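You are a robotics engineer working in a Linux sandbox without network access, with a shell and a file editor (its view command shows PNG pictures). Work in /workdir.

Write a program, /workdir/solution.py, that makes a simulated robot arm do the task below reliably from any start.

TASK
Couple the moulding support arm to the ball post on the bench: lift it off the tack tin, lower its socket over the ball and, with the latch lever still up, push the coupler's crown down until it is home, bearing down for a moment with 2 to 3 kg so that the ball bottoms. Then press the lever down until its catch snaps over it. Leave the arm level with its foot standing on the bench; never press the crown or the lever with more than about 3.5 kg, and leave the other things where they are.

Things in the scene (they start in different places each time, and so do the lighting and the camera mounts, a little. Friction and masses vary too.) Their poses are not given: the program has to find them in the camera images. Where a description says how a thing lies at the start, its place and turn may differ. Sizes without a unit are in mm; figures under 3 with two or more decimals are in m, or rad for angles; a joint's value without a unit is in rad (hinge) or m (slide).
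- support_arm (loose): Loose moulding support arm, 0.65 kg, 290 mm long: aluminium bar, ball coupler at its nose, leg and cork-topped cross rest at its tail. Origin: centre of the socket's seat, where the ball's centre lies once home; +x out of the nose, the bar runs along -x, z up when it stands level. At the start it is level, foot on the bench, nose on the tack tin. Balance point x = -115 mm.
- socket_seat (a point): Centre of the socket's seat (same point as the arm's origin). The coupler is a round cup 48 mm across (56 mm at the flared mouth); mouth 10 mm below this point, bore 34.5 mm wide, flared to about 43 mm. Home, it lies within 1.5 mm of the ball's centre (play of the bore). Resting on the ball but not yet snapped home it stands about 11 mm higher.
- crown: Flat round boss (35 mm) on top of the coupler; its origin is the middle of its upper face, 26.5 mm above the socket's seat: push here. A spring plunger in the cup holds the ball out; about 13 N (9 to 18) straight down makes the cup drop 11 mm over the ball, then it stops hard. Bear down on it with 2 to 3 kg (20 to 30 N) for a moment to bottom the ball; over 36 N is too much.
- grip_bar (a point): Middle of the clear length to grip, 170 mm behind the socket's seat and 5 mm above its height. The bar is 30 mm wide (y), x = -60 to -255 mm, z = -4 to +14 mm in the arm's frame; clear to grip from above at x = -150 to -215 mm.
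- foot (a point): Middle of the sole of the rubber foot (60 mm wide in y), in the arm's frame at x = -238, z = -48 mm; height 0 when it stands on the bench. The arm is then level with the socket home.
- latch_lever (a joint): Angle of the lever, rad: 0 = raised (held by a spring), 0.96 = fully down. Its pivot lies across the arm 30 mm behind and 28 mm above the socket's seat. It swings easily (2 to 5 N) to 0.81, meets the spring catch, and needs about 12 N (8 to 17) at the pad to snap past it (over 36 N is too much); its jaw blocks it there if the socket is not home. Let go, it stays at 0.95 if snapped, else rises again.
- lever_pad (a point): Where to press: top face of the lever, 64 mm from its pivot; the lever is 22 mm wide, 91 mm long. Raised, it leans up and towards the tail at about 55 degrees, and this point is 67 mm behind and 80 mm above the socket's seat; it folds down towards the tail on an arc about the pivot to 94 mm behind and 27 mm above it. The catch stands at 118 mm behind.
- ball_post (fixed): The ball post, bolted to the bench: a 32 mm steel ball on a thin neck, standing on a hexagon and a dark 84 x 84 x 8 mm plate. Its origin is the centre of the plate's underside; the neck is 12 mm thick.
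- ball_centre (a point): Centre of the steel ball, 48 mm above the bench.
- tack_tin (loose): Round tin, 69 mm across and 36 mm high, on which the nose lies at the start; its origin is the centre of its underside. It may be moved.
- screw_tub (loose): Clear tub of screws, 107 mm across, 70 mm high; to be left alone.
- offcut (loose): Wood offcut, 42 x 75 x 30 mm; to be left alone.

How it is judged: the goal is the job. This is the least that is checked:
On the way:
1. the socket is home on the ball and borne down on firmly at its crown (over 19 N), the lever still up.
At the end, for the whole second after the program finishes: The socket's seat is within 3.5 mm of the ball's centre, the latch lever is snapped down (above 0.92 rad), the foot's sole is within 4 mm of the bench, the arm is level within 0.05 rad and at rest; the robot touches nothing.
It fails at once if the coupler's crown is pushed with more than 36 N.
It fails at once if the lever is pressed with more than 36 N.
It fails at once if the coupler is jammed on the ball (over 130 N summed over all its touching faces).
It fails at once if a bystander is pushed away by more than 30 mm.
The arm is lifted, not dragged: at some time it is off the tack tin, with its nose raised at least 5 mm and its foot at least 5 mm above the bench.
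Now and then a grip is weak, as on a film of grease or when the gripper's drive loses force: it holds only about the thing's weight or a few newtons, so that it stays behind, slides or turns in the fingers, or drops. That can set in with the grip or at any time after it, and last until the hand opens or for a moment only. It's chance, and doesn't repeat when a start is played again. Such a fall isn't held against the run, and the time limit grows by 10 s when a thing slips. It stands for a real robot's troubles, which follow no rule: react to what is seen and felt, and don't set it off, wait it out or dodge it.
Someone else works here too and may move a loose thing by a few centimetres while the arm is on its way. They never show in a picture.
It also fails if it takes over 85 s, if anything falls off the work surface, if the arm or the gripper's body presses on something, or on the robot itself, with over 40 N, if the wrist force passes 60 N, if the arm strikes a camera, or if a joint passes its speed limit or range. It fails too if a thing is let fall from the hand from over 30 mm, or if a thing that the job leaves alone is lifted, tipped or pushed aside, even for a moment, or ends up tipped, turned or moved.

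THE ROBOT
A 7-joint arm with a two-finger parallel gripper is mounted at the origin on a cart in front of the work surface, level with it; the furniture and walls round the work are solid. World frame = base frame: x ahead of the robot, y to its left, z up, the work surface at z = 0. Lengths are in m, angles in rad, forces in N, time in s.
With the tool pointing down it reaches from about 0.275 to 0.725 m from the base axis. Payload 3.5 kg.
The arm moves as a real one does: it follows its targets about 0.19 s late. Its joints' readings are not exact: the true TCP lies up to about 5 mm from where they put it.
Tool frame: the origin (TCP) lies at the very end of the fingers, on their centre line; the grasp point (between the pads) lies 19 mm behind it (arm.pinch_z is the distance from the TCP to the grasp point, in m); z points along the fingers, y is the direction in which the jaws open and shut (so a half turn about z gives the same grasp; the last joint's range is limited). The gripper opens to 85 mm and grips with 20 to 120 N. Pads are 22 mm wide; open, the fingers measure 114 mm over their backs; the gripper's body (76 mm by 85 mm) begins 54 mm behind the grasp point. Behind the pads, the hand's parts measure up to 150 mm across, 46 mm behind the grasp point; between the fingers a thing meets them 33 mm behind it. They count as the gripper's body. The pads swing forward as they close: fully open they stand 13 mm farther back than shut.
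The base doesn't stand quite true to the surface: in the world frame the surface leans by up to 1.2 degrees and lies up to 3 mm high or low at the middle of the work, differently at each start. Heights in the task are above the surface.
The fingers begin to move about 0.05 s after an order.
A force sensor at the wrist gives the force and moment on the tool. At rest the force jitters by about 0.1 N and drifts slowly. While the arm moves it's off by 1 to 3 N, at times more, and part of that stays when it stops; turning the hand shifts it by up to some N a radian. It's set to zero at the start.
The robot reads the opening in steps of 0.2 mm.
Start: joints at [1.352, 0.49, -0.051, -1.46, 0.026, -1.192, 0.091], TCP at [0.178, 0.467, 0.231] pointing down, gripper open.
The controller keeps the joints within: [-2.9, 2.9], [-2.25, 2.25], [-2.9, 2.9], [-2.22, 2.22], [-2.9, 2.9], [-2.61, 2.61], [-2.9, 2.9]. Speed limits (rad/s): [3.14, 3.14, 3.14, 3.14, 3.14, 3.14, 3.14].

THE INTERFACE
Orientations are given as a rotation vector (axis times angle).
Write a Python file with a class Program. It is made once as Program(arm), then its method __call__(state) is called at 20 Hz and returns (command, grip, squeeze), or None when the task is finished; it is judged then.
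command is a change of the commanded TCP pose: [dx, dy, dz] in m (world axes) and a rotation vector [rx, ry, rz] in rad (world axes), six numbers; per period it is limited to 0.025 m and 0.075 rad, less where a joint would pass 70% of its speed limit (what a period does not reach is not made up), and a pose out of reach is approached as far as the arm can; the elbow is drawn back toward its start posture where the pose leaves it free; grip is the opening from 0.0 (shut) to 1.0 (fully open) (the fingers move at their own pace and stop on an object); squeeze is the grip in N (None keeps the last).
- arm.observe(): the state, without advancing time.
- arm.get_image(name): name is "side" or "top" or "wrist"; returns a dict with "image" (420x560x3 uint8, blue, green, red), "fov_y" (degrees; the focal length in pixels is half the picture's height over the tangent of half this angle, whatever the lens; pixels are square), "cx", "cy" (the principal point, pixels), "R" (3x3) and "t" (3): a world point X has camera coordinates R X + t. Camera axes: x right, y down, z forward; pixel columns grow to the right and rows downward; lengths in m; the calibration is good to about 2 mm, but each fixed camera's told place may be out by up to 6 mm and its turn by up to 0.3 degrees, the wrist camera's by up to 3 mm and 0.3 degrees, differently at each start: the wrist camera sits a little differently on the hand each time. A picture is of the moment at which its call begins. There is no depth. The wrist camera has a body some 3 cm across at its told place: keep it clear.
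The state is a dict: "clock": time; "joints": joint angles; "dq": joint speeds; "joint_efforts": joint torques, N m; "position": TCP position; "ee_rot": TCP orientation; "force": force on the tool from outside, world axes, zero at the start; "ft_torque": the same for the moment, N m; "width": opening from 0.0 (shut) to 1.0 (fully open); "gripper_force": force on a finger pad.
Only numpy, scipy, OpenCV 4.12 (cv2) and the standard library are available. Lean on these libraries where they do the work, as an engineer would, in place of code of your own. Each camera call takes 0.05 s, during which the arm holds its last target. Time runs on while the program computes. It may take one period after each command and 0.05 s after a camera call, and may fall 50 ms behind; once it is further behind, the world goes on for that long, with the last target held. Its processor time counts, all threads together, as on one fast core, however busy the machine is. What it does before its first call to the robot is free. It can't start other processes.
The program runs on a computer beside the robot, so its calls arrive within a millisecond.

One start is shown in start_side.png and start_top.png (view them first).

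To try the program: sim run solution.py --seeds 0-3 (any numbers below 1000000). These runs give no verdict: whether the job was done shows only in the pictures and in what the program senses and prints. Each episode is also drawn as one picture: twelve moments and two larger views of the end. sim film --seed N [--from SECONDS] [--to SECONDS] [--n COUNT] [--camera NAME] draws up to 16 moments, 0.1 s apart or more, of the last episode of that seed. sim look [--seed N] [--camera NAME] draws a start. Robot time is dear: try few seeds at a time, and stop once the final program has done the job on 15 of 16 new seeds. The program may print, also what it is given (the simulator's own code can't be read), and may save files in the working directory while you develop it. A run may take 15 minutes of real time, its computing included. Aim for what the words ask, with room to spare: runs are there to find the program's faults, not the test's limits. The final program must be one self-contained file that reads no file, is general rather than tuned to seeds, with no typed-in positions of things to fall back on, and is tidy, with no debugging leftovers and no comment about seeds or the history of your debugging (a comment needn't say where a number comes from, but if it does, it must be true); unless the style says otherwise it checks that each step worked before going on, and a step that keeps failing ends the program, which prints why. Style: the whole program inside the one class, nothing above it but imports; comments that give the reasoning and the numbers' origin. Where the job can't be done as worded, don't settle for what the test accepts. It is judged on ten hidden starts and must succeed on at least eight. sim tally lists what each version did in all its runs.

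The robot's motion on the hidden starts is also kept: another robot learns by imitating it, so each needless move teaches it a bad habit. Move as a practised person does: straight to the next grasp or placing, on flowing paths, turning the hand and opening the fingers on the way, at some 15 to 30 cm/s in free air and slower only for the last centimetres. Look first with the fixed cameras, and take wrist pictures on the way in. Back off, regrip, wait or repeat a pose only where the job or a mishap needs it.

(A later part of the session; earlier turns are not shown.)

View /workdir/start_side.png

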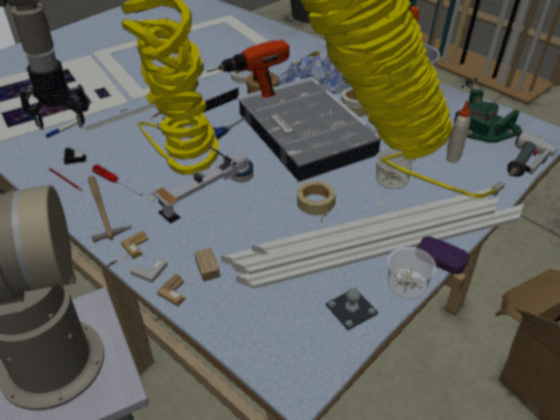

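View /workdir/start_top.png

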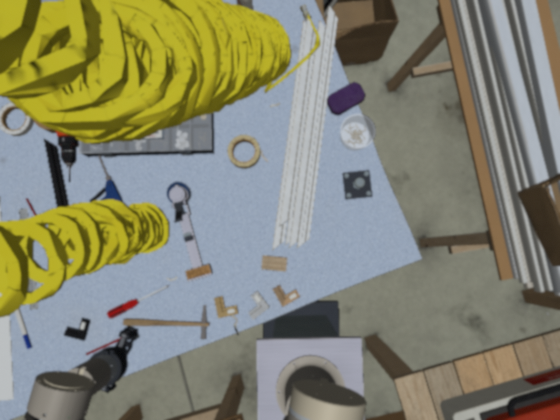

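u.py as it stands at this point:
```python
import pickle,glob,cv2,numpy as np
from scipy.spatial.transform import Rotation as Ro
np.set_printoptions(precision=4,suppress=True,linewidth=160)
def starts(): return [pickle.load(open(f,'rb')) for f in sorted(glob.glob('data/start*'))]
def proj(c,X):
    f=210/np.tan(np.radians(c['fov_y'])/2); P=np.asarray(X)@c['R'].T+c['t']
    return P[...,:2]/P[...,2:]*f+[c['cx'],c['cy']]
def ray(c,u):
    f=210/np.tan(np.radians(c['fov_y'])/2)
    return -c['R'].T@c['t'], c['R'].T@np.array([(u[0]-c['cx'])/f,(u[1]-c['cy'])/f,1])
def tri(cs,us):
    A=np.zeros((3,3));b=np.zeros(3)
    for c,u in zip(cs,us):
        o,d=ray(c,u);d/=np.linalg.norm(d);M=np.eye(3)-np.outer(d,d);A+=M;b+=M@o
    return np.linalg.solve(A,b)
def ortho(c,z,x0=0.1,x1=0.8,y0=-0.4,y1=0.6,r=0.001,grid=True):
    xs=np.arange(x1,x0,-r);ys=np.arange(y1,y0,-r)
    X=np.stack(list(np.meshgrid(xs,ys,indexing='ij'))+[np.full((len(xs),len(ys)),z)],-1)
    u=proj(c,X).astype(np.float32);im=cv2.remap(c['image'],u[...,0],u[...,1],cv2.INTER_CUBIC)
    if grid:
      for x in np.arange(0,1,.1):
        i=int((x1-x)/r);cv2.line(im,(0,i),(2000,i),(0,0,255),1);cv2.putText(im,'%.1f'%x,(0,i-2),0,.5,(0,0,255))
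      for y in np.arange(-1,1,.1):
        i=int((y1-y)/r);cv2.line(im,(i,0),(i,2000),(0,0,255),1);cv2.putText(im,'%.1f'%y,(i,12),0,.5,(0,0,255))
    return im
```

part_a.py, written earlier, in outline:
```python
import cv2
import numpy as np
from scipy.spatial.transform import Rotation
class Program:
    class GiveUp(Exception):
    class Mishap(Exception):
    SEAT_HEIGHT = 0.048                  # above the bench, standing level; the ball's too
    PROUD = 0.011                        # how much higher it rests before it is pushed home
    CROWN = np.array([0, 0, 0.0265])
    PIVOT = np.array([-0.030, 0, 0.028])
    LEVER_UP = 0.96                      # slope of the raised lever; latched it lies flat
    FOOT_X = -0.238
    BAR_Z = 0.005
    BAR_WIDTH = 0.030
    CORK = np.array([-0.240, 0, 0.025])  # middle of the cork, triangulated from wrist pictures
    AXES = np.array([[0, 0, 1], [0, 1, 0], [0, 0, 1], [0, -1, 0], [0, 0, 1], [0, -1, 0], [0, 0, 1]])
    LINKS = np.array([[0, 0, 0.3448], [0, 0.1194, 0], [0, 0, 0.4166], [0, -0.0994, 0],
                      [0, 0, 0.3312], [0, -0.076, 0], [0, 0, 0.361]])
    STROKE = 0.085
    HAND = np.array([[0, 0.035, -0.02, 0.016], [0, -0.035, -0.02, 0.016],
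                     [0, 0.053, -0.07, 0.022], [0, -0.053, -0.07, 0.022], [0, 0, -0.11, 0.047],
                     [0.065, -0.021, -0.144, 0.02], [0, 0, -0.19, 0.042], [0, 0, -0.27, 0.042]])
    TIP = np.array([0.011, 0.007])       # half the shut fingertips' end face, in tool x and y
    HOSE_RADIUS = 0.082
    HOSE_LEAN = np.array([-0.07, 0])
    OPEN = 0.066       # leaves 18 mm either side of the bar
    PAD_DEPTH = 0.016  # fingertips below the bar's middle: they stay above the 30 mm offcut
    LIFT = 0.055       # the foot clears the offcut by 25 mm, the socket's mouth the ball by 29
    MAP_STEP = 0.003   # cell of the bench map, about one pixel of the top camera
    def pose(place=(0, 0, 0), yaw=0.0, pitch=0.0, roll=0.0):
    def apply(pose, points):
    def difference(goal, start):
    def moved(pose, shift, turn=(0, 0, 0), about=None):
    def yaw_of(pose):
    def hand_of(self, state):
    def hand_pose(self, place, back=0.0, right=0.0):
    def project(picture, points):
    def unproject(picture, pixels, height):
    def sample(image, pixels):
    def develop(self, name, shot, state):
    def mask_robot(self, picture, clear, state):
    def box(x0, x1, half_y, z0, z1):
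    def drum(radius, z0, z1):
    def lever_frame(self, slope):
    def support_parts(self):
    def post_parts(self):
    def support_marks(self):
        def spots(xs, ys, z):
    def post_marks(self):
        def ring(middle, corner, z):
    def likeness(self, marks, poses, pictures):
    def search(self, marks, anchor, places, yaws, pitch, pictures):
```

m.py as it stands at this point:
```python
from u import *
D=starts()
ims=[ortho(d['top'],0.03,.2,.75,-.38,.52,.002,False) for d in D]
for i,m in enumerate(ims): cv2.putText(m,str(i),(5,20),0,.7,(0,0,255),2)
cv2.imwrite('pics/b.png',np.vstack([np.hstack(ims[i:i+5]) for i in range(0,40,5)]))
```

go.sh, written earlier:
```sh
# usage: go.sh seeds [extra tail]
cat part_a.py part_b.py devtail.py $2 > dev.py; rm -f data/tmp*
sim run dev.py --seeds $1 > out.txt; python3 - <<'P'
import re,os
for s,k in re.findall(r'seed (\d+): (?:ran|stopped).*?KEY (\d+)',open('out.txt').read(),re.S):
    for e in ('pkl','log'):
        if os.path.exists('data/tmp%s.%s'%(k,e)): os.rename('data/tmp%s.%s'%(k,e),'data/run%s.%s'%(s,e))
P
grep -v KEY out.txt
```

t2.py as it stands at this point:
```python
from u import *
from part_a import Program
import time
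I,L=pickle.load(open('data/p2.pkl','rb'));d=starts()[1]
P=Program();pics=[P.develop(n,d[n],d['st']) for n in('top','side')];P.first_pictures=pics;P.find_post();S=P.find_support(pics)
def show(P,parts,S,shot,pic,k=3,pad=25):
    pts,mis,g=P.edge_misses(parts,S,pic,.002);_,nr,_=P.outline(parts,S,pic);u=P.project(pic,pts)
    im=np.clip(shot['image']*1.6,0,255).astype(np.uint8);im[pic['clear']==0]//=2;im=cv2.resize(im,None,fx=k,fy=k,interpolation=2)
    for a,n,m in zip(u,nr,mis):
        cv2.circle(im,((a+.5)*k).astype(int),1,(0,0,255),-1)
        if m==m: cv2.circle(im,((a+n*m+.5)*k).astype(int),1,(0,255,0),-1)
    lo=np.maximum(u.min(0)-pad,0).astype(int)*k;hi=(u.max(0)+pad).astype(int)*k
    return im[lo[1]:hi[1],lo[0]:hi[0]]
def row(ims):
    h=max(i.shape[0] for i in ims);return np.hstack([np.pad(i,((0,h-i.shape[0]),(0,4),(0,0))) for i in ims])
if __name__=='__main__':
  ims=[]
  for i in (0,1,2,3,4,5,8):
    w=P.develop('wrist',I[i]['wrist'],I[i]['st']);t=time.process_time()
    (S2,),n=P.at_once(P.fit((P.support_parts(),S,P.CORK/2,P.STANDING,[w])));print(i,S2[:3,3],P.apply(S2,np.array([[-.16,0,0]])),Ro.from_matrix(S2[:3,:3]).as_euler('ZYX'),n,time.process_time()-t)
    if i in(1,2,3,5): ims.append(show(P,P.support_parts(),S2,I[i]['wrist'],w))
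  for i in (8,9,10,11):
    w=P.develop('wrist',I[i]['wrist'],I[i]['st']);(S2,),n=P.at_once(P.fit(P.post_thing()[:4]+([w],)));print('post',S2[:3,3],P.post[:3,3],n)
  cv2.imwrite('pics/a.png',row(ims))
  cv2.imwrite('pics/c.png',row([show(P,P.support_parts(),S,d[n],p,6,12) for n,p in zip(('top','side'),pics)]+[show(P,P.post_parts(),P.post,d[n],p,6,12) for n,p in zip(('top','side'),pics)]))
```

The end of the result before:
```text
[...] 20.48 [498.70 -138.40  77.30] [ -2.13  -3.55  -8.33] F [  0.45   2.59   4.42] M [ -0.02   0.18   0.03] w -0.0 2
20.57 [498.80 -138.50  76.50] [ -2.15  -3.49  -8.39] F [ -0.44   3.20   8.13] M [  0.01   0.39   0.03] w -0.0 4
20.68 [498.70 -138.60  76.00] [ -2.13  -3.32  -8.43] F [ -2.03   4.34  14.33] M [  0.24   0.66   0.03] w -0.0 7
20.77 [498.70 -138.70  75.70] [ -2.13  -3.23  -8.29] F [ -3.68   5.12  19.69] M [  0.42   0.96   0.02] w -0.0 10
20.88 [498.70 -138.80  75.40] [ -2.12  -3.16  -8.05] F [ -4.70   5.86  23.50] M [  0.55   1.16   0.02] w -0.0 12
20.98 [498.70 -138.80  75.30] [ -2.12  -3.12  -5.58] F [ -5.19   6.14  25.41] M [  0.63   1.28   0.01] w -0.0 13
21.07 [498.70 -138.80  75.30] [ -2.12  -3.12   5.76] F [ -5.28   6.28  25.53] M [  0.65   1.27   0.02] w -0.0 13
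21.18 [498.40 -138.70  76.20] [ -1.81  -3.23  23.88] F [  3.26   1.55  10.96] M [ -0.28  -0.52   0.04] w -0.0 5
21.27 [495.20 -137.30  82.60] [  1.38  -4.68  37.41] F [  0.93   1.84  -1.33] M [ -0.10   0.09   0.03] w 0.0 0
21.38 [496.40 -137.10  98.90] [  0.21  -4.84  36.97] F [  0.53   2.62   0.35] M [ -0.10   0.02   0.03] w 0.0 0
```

```bash
cd /workdir; cat > m.py <<'E'
from u import *
from part_a import Program
L,I,N,hose=pickle.load(open('data/run12.pkl','rb'))
P=Program()
T=np.array([s['clock'] for s,_,_ in L]);X=np.array([s['position'] for s,_,_ in L]);C=np.array([c[:3,3] for _,c,_ in L])
for n,sh,st,S,_ in I:
    if n=='wrist':
        H=P.hand_of(st);k=np.searchsorted(T,st['clock'])
        v=(X[min(k+1,len(X)-1)]-X[k-1])/(T[min(k+1,len(X)-1)]-T[k-1])
        out=''
        if st['clock']<3:
            w=P.develop(n,sh,st);(S2,),f=P.fit((P.support_parts(),I[6][3],np.array([-.15,0,0]),P.STANDING,[w]));out=P.apply(S2,np.array([[-.135,0,0.035]]))*1000,f
        print(round(st['clock'],3),(H[:3,:3].T@(-sh['R'].T@sh['t']-H[:3,3]))*1000,v,out)
Ts=np.r_[T[1:]-.05,T[-1]]
t=np.arange(0,7,.005);Cs=np.r_[X[:1],C][np.searchsorted(Ts,t+1e-6)]
x=X[0].copy();Y=[]
for i in range(len(t)): Y.append(x);x=x+(Cs[max(i-18,0)]-x)*(1-np.exp(-.005/.11))
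for k in range(0,110,2):
    if T[k]<6.9: print('%.3f'%T[k],((X[k]-Y[int(round(T[k]/.005))])*1000).round(1),(np.diff(C[k:k+3],axis=0)*1000).round(1).tolist())
E
python3 m.py
```

```text
1.525 [  65.0373  -21.3507 -143.5387] [ 0.1224 -0.1034 -0.0552] (array([[471.1638, 224.0654,  67.9305]]), array([49]))
1.825 [  65.0367  -21.3512 -143.5382] [ 0.1364 -0.1193 -0.0623] (array([[469.8382, 225.0132,  75.3505]]), array([92]))
2.125 [  65.0371  -21.3509 -143.5373] [ 0.1322 -0.1214 -0.0563] (array([[468.3451, 224.9285,  74.5269]]), array([106]))
2.425 [  65.037   -21.3507 -143.5362] [ 0.1023 -0.0843 -0.0657] (array([[466.064 , 225.6363,  73.8265]]), array([94]))
2.725 [  65.0367  -21.3517 -143.5375] [-0.0035  0.0001 -0.125 ] (array([[468.6805, 230.0892,  80.9608]]), array([51]))
3.925 [  65.037   -21.3503 -143.5372] [-0.  0.  0.] 
5.825 [  65.0375  -21.3528 -143.5373] [-0.0145 -0.1661  0.0025] 
10.375 [  65.0383  -21.352  -143.5389] [ 0.1041 -0.0411  0.2094] 
15.475 [  65.0373  -21.3513 -143.538 ] [ 0.0001 -0.     -0.0002] 
21.575 [  65.0369  -21.3517 -143.5383] [ 0.0039 -0.0011  0.1479] 
0.000 [0. 0. 0.] [[3.3, -2.7, -1.5], [4.4, -3.6, -1.9]]
0.275 [-0.2  0.3  0.3] [[5.4, -4.5, -2.4], [6.3, -5.2, -2.8]]
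0.375 [-0.5  3.1  2.1] [[6.3, -5.2, -2.8], [6.3, -5.2, -2.8]]
0.475 [0.4 3.6 4.1] [[6.3, -5.2, -2.8], [6.3, -5.2, -2.8]]
0.575 [0.8 3.8 5.4] [[6.3, -5.2, -2.8], [6.3, -5.2, -2.8]]
0.675 [1.1 4.2 7. ] [[6.3, -5.2, -2.8], [6.3, -5.2, -2.8]]
0.775 [1.  4.2 7. ] [[6.3, -5.2, -2.8], [6.3, -5.2, -2.8]]
0.875 [1.  4.2 7. ] [[6.3, -5.2, -2.8], [6.3, -5.2, -2.8]]
0.975 [0.9 4.3 7. ] [[6.3, -5.2, -2.8], [6.3, -5.2, -2.8]]
1.075 [0.9 4.4 7. ] [[6.3, -5.2, -2.8], [6.3, -5.2, -2.8]]
1.175 [0.9 4.4 7. ] [[6.3, -5.2, -2.8], [6.3, -5.2, -2.8]]
1.275 [0.8 4.5 7. ] [[6.3, -5.2, -2.8], [6.3, -5.2, -2.8]]
1.375 [0.8 4.5 7. ] [[6.3, -5.2, -2.8], [6.3, -5.2, -2.8]]
1.475 [0.7 4.6 6.9] [[13.0, -11.2, -6.0], [6.5, -5.6, -3.0]]
1.625 [0.8 4.2 6.8] [[6.5, -5.6, -3.0], [6.5, -5.6, -3.0]]
1.725 [-1.3  5.1  6.8] [[6.5, -5.6, -3.0], [12.6, -11.2, -5.2]]
1.825 [-1.2  4.   6.2] [[6.3, -5.6, -2.6], [6.3, -5.6, -2.6]]
1.975 [-0.4  3.2  5.7] [[6.3, -5.6, -2.6], [6.3, -5.6, -2.6]]
2.075 [-1.6  4.9  6.2] [[13.1, -9.8, -5.3], [5.5, -4.1, -2.2]]
2.225 [-0.8  3.6  5.7] [[4.4, -3.3, -3.0], [3.3, -2.5, -3.8]]
2.325 [-1.8  4.8  6.1] [[2.2, -1.7, -4.6], [0.4, 0.2, -12.0]]
2.425 [-0.9  3.8  6. ] [[0.2, 0.1, -6.0], [0.2, 0.1, -6.0]]
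2.575 [0.9 1.9 5.8] [[0.2, 0.1, -6.0], [0.2, 0.1, -6.0]]
2.675 [3.6 3.5 8.1] [[0.0, 0.3, -12.0], [0.0, 0.1, -6.0]]
2.825 [1.3 4.1 6.7] [[0.0, 0.1, -6.0], [0.0, 0.1, -5.9]]
2.925 [2.2 4.4 7.5] [[0.0, 0.1, -4.3], [0.0, 0.1, -2.4]]
3.025 [2.1 4.3 7.4] [[0.0, 0.0, 0.0], [0.0, 0.0, 0.0]]
3.125 [1.4 4.2 6.7] [[0.0, 0.0, 0.0], [0.0, 0.0, 0.0]]
3.275 [1.5 3.5 6. ] [[0.0, 0.0, 0.0], [0.0, 0.0, 0.0]]
3.375 [2.2 3.6 6.5] [[0.0, 0.0, 0.0], [0.0, 0.0, 0.0]]
3.475 [1.6 0.5 6.2] [[0.0, 0.0, 0.0], [0.0, 0.0, 0.0]]
3.575 [2.6 1.8 6.4] [[0.0, 0.0, 0.0], [0.0, 0.0, 0.0]]
3.675 [2.5 1.8 6.5] [[0.0, 0.0, 0.0], [0.0, 0.0, 0.0]]
3.775 [2.5 1.8 6.5] [[0.0, 0.0, 0.0], [0.0, 0.0, 0.0]]
3.875 [2.5 1.8 6.5] [[0.0, 0.0, 9.0], [0.0, 0.0, 6.8]]
4.025 [2.5 1.8 6.5] [[0.0, 0.0, 7.5], [0.0, 0.0, 7.5]]
4.125 [1.4 2.6 3.4] [[0.0, 0.0, 7.5], [-0.1, -2.0, 6.5]]
4.225 [-1.1  2.2  2.2] [[-0.2, -4.0, 5.4], [-0.2, -5.9, 4.3]]
4.325 [0.6 2.8 3.5] [[-0.3, -7.8, 3.0], [-0.4, -9.7, 1.8]]
4.425 [1.7 6.2 5. ] [[-0.4, -11.4, 0.4], [-0.5, -13.0, -0.8]]
4.525 [3.8 7.5 6.5] [[-0.5, -13.0, -0.8], [-0.5, -13.0, -0.8]]
4.625 [3.  6.3 6.5] [[-0.5, -13.0, -0.8], [-0.5, -13.0, 0.4]]
4.725 [2.3 5.1 6.4] [[-0.5, -13.0, 0.4], [-0.5, -13.0, 0.4]]
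4.825 [2.7 4.7 6.7] [[-0.5, -13.0, 0.4], [-0.5, -13.0, 0.4]]
4.925 [2.8 4.3 6.7] [[-0.5, -13.0, 0.4], [-0.5, -13.0, 0.4]]
5.025 [2.8 4.4 6.7] [[-0.5, -13.0, 0.4], [-0.5, -13.0, 0.4]]
5.125 [2.8 4.4 6.8] [[-0.5, -13.0, 0.4], [-0.5, -13.0, 0.4]]
5.225 [2.7 4.5 6.9] [[-0.5, -13.0, 0.4], [-0.5, -13.0, 0.4]]
5.325 [2.6 4.3 7. ] [[-0.5, -13.0, 0.4], [-0.5, -13.0, 0.4]]
5.425 [2.3 3.7 7.2] [[-0.5, -13.0, 0.4], [-0.5, -11.6, 0.3]]
5.525 [2.2 3.8 7.2] [[-0.4, -10.2, 0.3], [-0.7, -17.1, 0.5]]
5.625 [2.  4.  7.2] [[-0.4, -9.6, 0.3], [0.0, 0.0, 0.0]]
5.825 [0.1 3.3 6.4] [[-0.3, -1.1, -1.6], [-0.4, -1.5, -2.2]]
5.975 [-0.4  1.5  6.8] [[-0.4, -1.5, -2.2], [-0.4, -1.5, -2.2]]
6.075 [0.6 2.5 7.4] [[-0.4, -1.5, -2.2], [-0.4, -1.5, -2.2]]
```

```bash
cd /workdir; cat > tail_wave.py <<'E'

_B2=Program
class Program(_B2):
    def run(s):
        s.note('start',s.state['position']*1000,s.state['joints'])
        s.first_pictures=[s.look('top'),s.look('side')];s.find_post();s.support=s.find_support(s.first_pictures);s.hose=s.find_hose(s.first_pictures[0])
        yield from s.pause(.5)
        s.note('start',s.state['position']*1000)
        C=s.support@s.hand_pose([-.13,0,.12])
        def see():
            w=s.look('wrist');(S2,),f=s.fit((s.support_parts(),s.support,np.array([-.15,0,0]),[.01,.01,.01,.012,.012,.08],[w]))
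            v=(s.hand-last[0])[:3,3]/.05
            s.note('v',v,s.apply(S2,np.array([[-.15,0,0.0]]))[0]*1000,f,(s.target-s.hand)[:3,3]*1000)
        last=[None]
        def go(G,sp,shoot):
            done=not shoot
            while True:
                if not done and np.linalg.norm((s.hand-C)[:3,3])<.012: see();done=True
                last[0]=s.hand;l=s.steer(G,sp);yield
                if l==0: break
            yield from s.pause(.5)
        yield from go(C,.25,0);last[0]=s.hand;see()
        for d in ([0,.06,0],[.06,0,0],[0,0,.05]):
            d=np.array(d)
            for sg,sp in ((1,.2),(-1,.2)):
                yield from go(s.moved(C,d*sg),.2,0);yield from go(s.moved(C,-d*sg),sp,1);yield from go(C,.1,0);last[0]=s.hand;see()
        for h in (.08,-.04,-.08):
            yield from go(s.moved(C,[0,0,h]),.2,0);last[0]=s.hand;see()
E
bash go.sh 12 tail_wave.py; python3 - <<'E'
from u import *
print(np.array([d['st']['position'] for d in starts()])[:14]*1000)
E
```

```text
seed 12: stopped at 4.12 s: the arm or the gripper's body pressed on something with over 40 N (arm wrist1 on air_hose_2_c0) (4.12 s, 0.07 s of it while the program computed)
  peaks (forces smoothed over 0.04 s; joint_speed as a share of its limit): {'wrist_N': 5.47, 'joint_speed': 0.12}
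  printed:
    0.00 start [175.9   463.806 225.261] [ 1.352  0.498 -0.049 -1.467  0.027 -1.192  0.091]
    0.10 post 0.450 76
    0.17 support 1.360 104 198
    0.68 start [175.957 463.805 225.303]
    3.67 v [0. 0. 0.] [451.216 232.071  36.263] [104] [-1.914 -4.125 -6.063]
seed 12 drawn, picture: /workdir/pics/film_58_12.png
1 run
[[175.9768 464.7822 229.053 ]
 [176.5981 467.829  230.9916]
 [176.7733 467.7732 231.0014]
 [176.9386 467.6926 231.0174]
 [176.4281 466.9097 227.1609]
 [175.7459 463.9198 225.1677]
 [175.8578 464.8022 229.0347]
 [176.0746 464.7587 229.0672]
 [176.6918 467.7899 231.0004]
 [175.8626 464.772  229.0279]
 [176.6165 467.8314 230.9901]
 [176.6249 466.8189 227.175 ]
 [175.8996 463.8063 225.2606]
 [176.6376 467.8204 230.9936]]
```

```bash
cd /workdir; sed -i 's/P.at_once(\(P.fit(.*\))));print/\1));print/' t2.py; cat > m.py <<'E'
from u import *
from part_a import Program
src=open('t2.py').read();exec(src[src.index('def show'):src.index('if __name__')])
L,I,N,hose=pickle.load(open('data/run12.pkl','rb'))
P=Program();ims=[]
for n,sh,st,S,held in I:
    if n=='wrist':
        w=P.develop(n,sh,st);H=w['hand']
        S0=H@held if 3.5<st['clock']<7 else S
        if st['clock']>15: S0=P.moved(S0,[0,0,0])
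        for it in range(2): (S0,),f=P.fit((P.support_parts(),S0,np.array([-.15,0,0]),[.01,.01,.01,.012,.02,.08],[w]))
        c=P.apply(S0,np.array([[-.135,0,0.035]]))
        print(round(st['clock'],2),c*1000,P.apply(np.linalg.inv(H),c)*1000,Ro.from_matrix(S0[:3,:3]).as_euler('ZYX'),f)
        im=show(P,P.support_parts(),S0,sh,w,1,1000) if f>0 else sh['image'];ims.append(im)
ims+=[ims[0]*0]*2
cv2.imwrite('pics/a.png',np.vstack([np.hstack(ims[i:i+4]) for i in (0,4,8)]))
E
python3 m.py
```

View /workdir/pics/a.png

```text
1.52 [[472.3055 223.3345  62.5482]] [[100.1256 174.3093 109.5634]] [-0.4178  0.065  -0.0055] [63]
1.82 [[469.7687 224.9578  75.5259]] [[103.4154 108.9403  78.0812]] [-0.4177 -0.0345 -0.0053] [92]
2.12 [[468.3718 224.6603  74.2371]] [[83.1103 54.0459 61.3201]] [-0.4223 -0.011   0.0031] [105]
2.42 [[465.9882 225.4159  73.5136]] [[45.5835 16.8455 46.1331]] [-0.4171 -0.0149  0.0102] [94]
2.73 [[465.929  226.5833  75.9544]] [[26.004  10.1217 17.9318]] [-0.4268 -0.0053 -0.0204] [93]
3.92 [[470.7608 235.3369  78.3728]] [[ 26.377   -1.1993 -42.8813]] [-0.4255 -0.0272  0.0008] [12]
5.83 [[455.7269 -85.5781 141.4103]] [[ 26.939   -1.198  -42.7858]] [-0.4461 -0.0376 -0.0013] [14]
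10.38 [[ 449.5019 -121.1499   83.382 ]] [[ 8.5525  2.8697 56.9488]] [-0.4203 -0.045  -0.0042] [74]
15.47 [[ 451.2982 -121.0085   83.9574]] [[-137.8364    2.8198  -19.1593]] [-0.4328 -0.0617 -0.    ] [0]
21.57 [[ 430.9202 -104.041    65.8068]] [[-75.8006  -2.1329  66.2282]] [-0.5068 -0.0007 -0.0049] [6]
```

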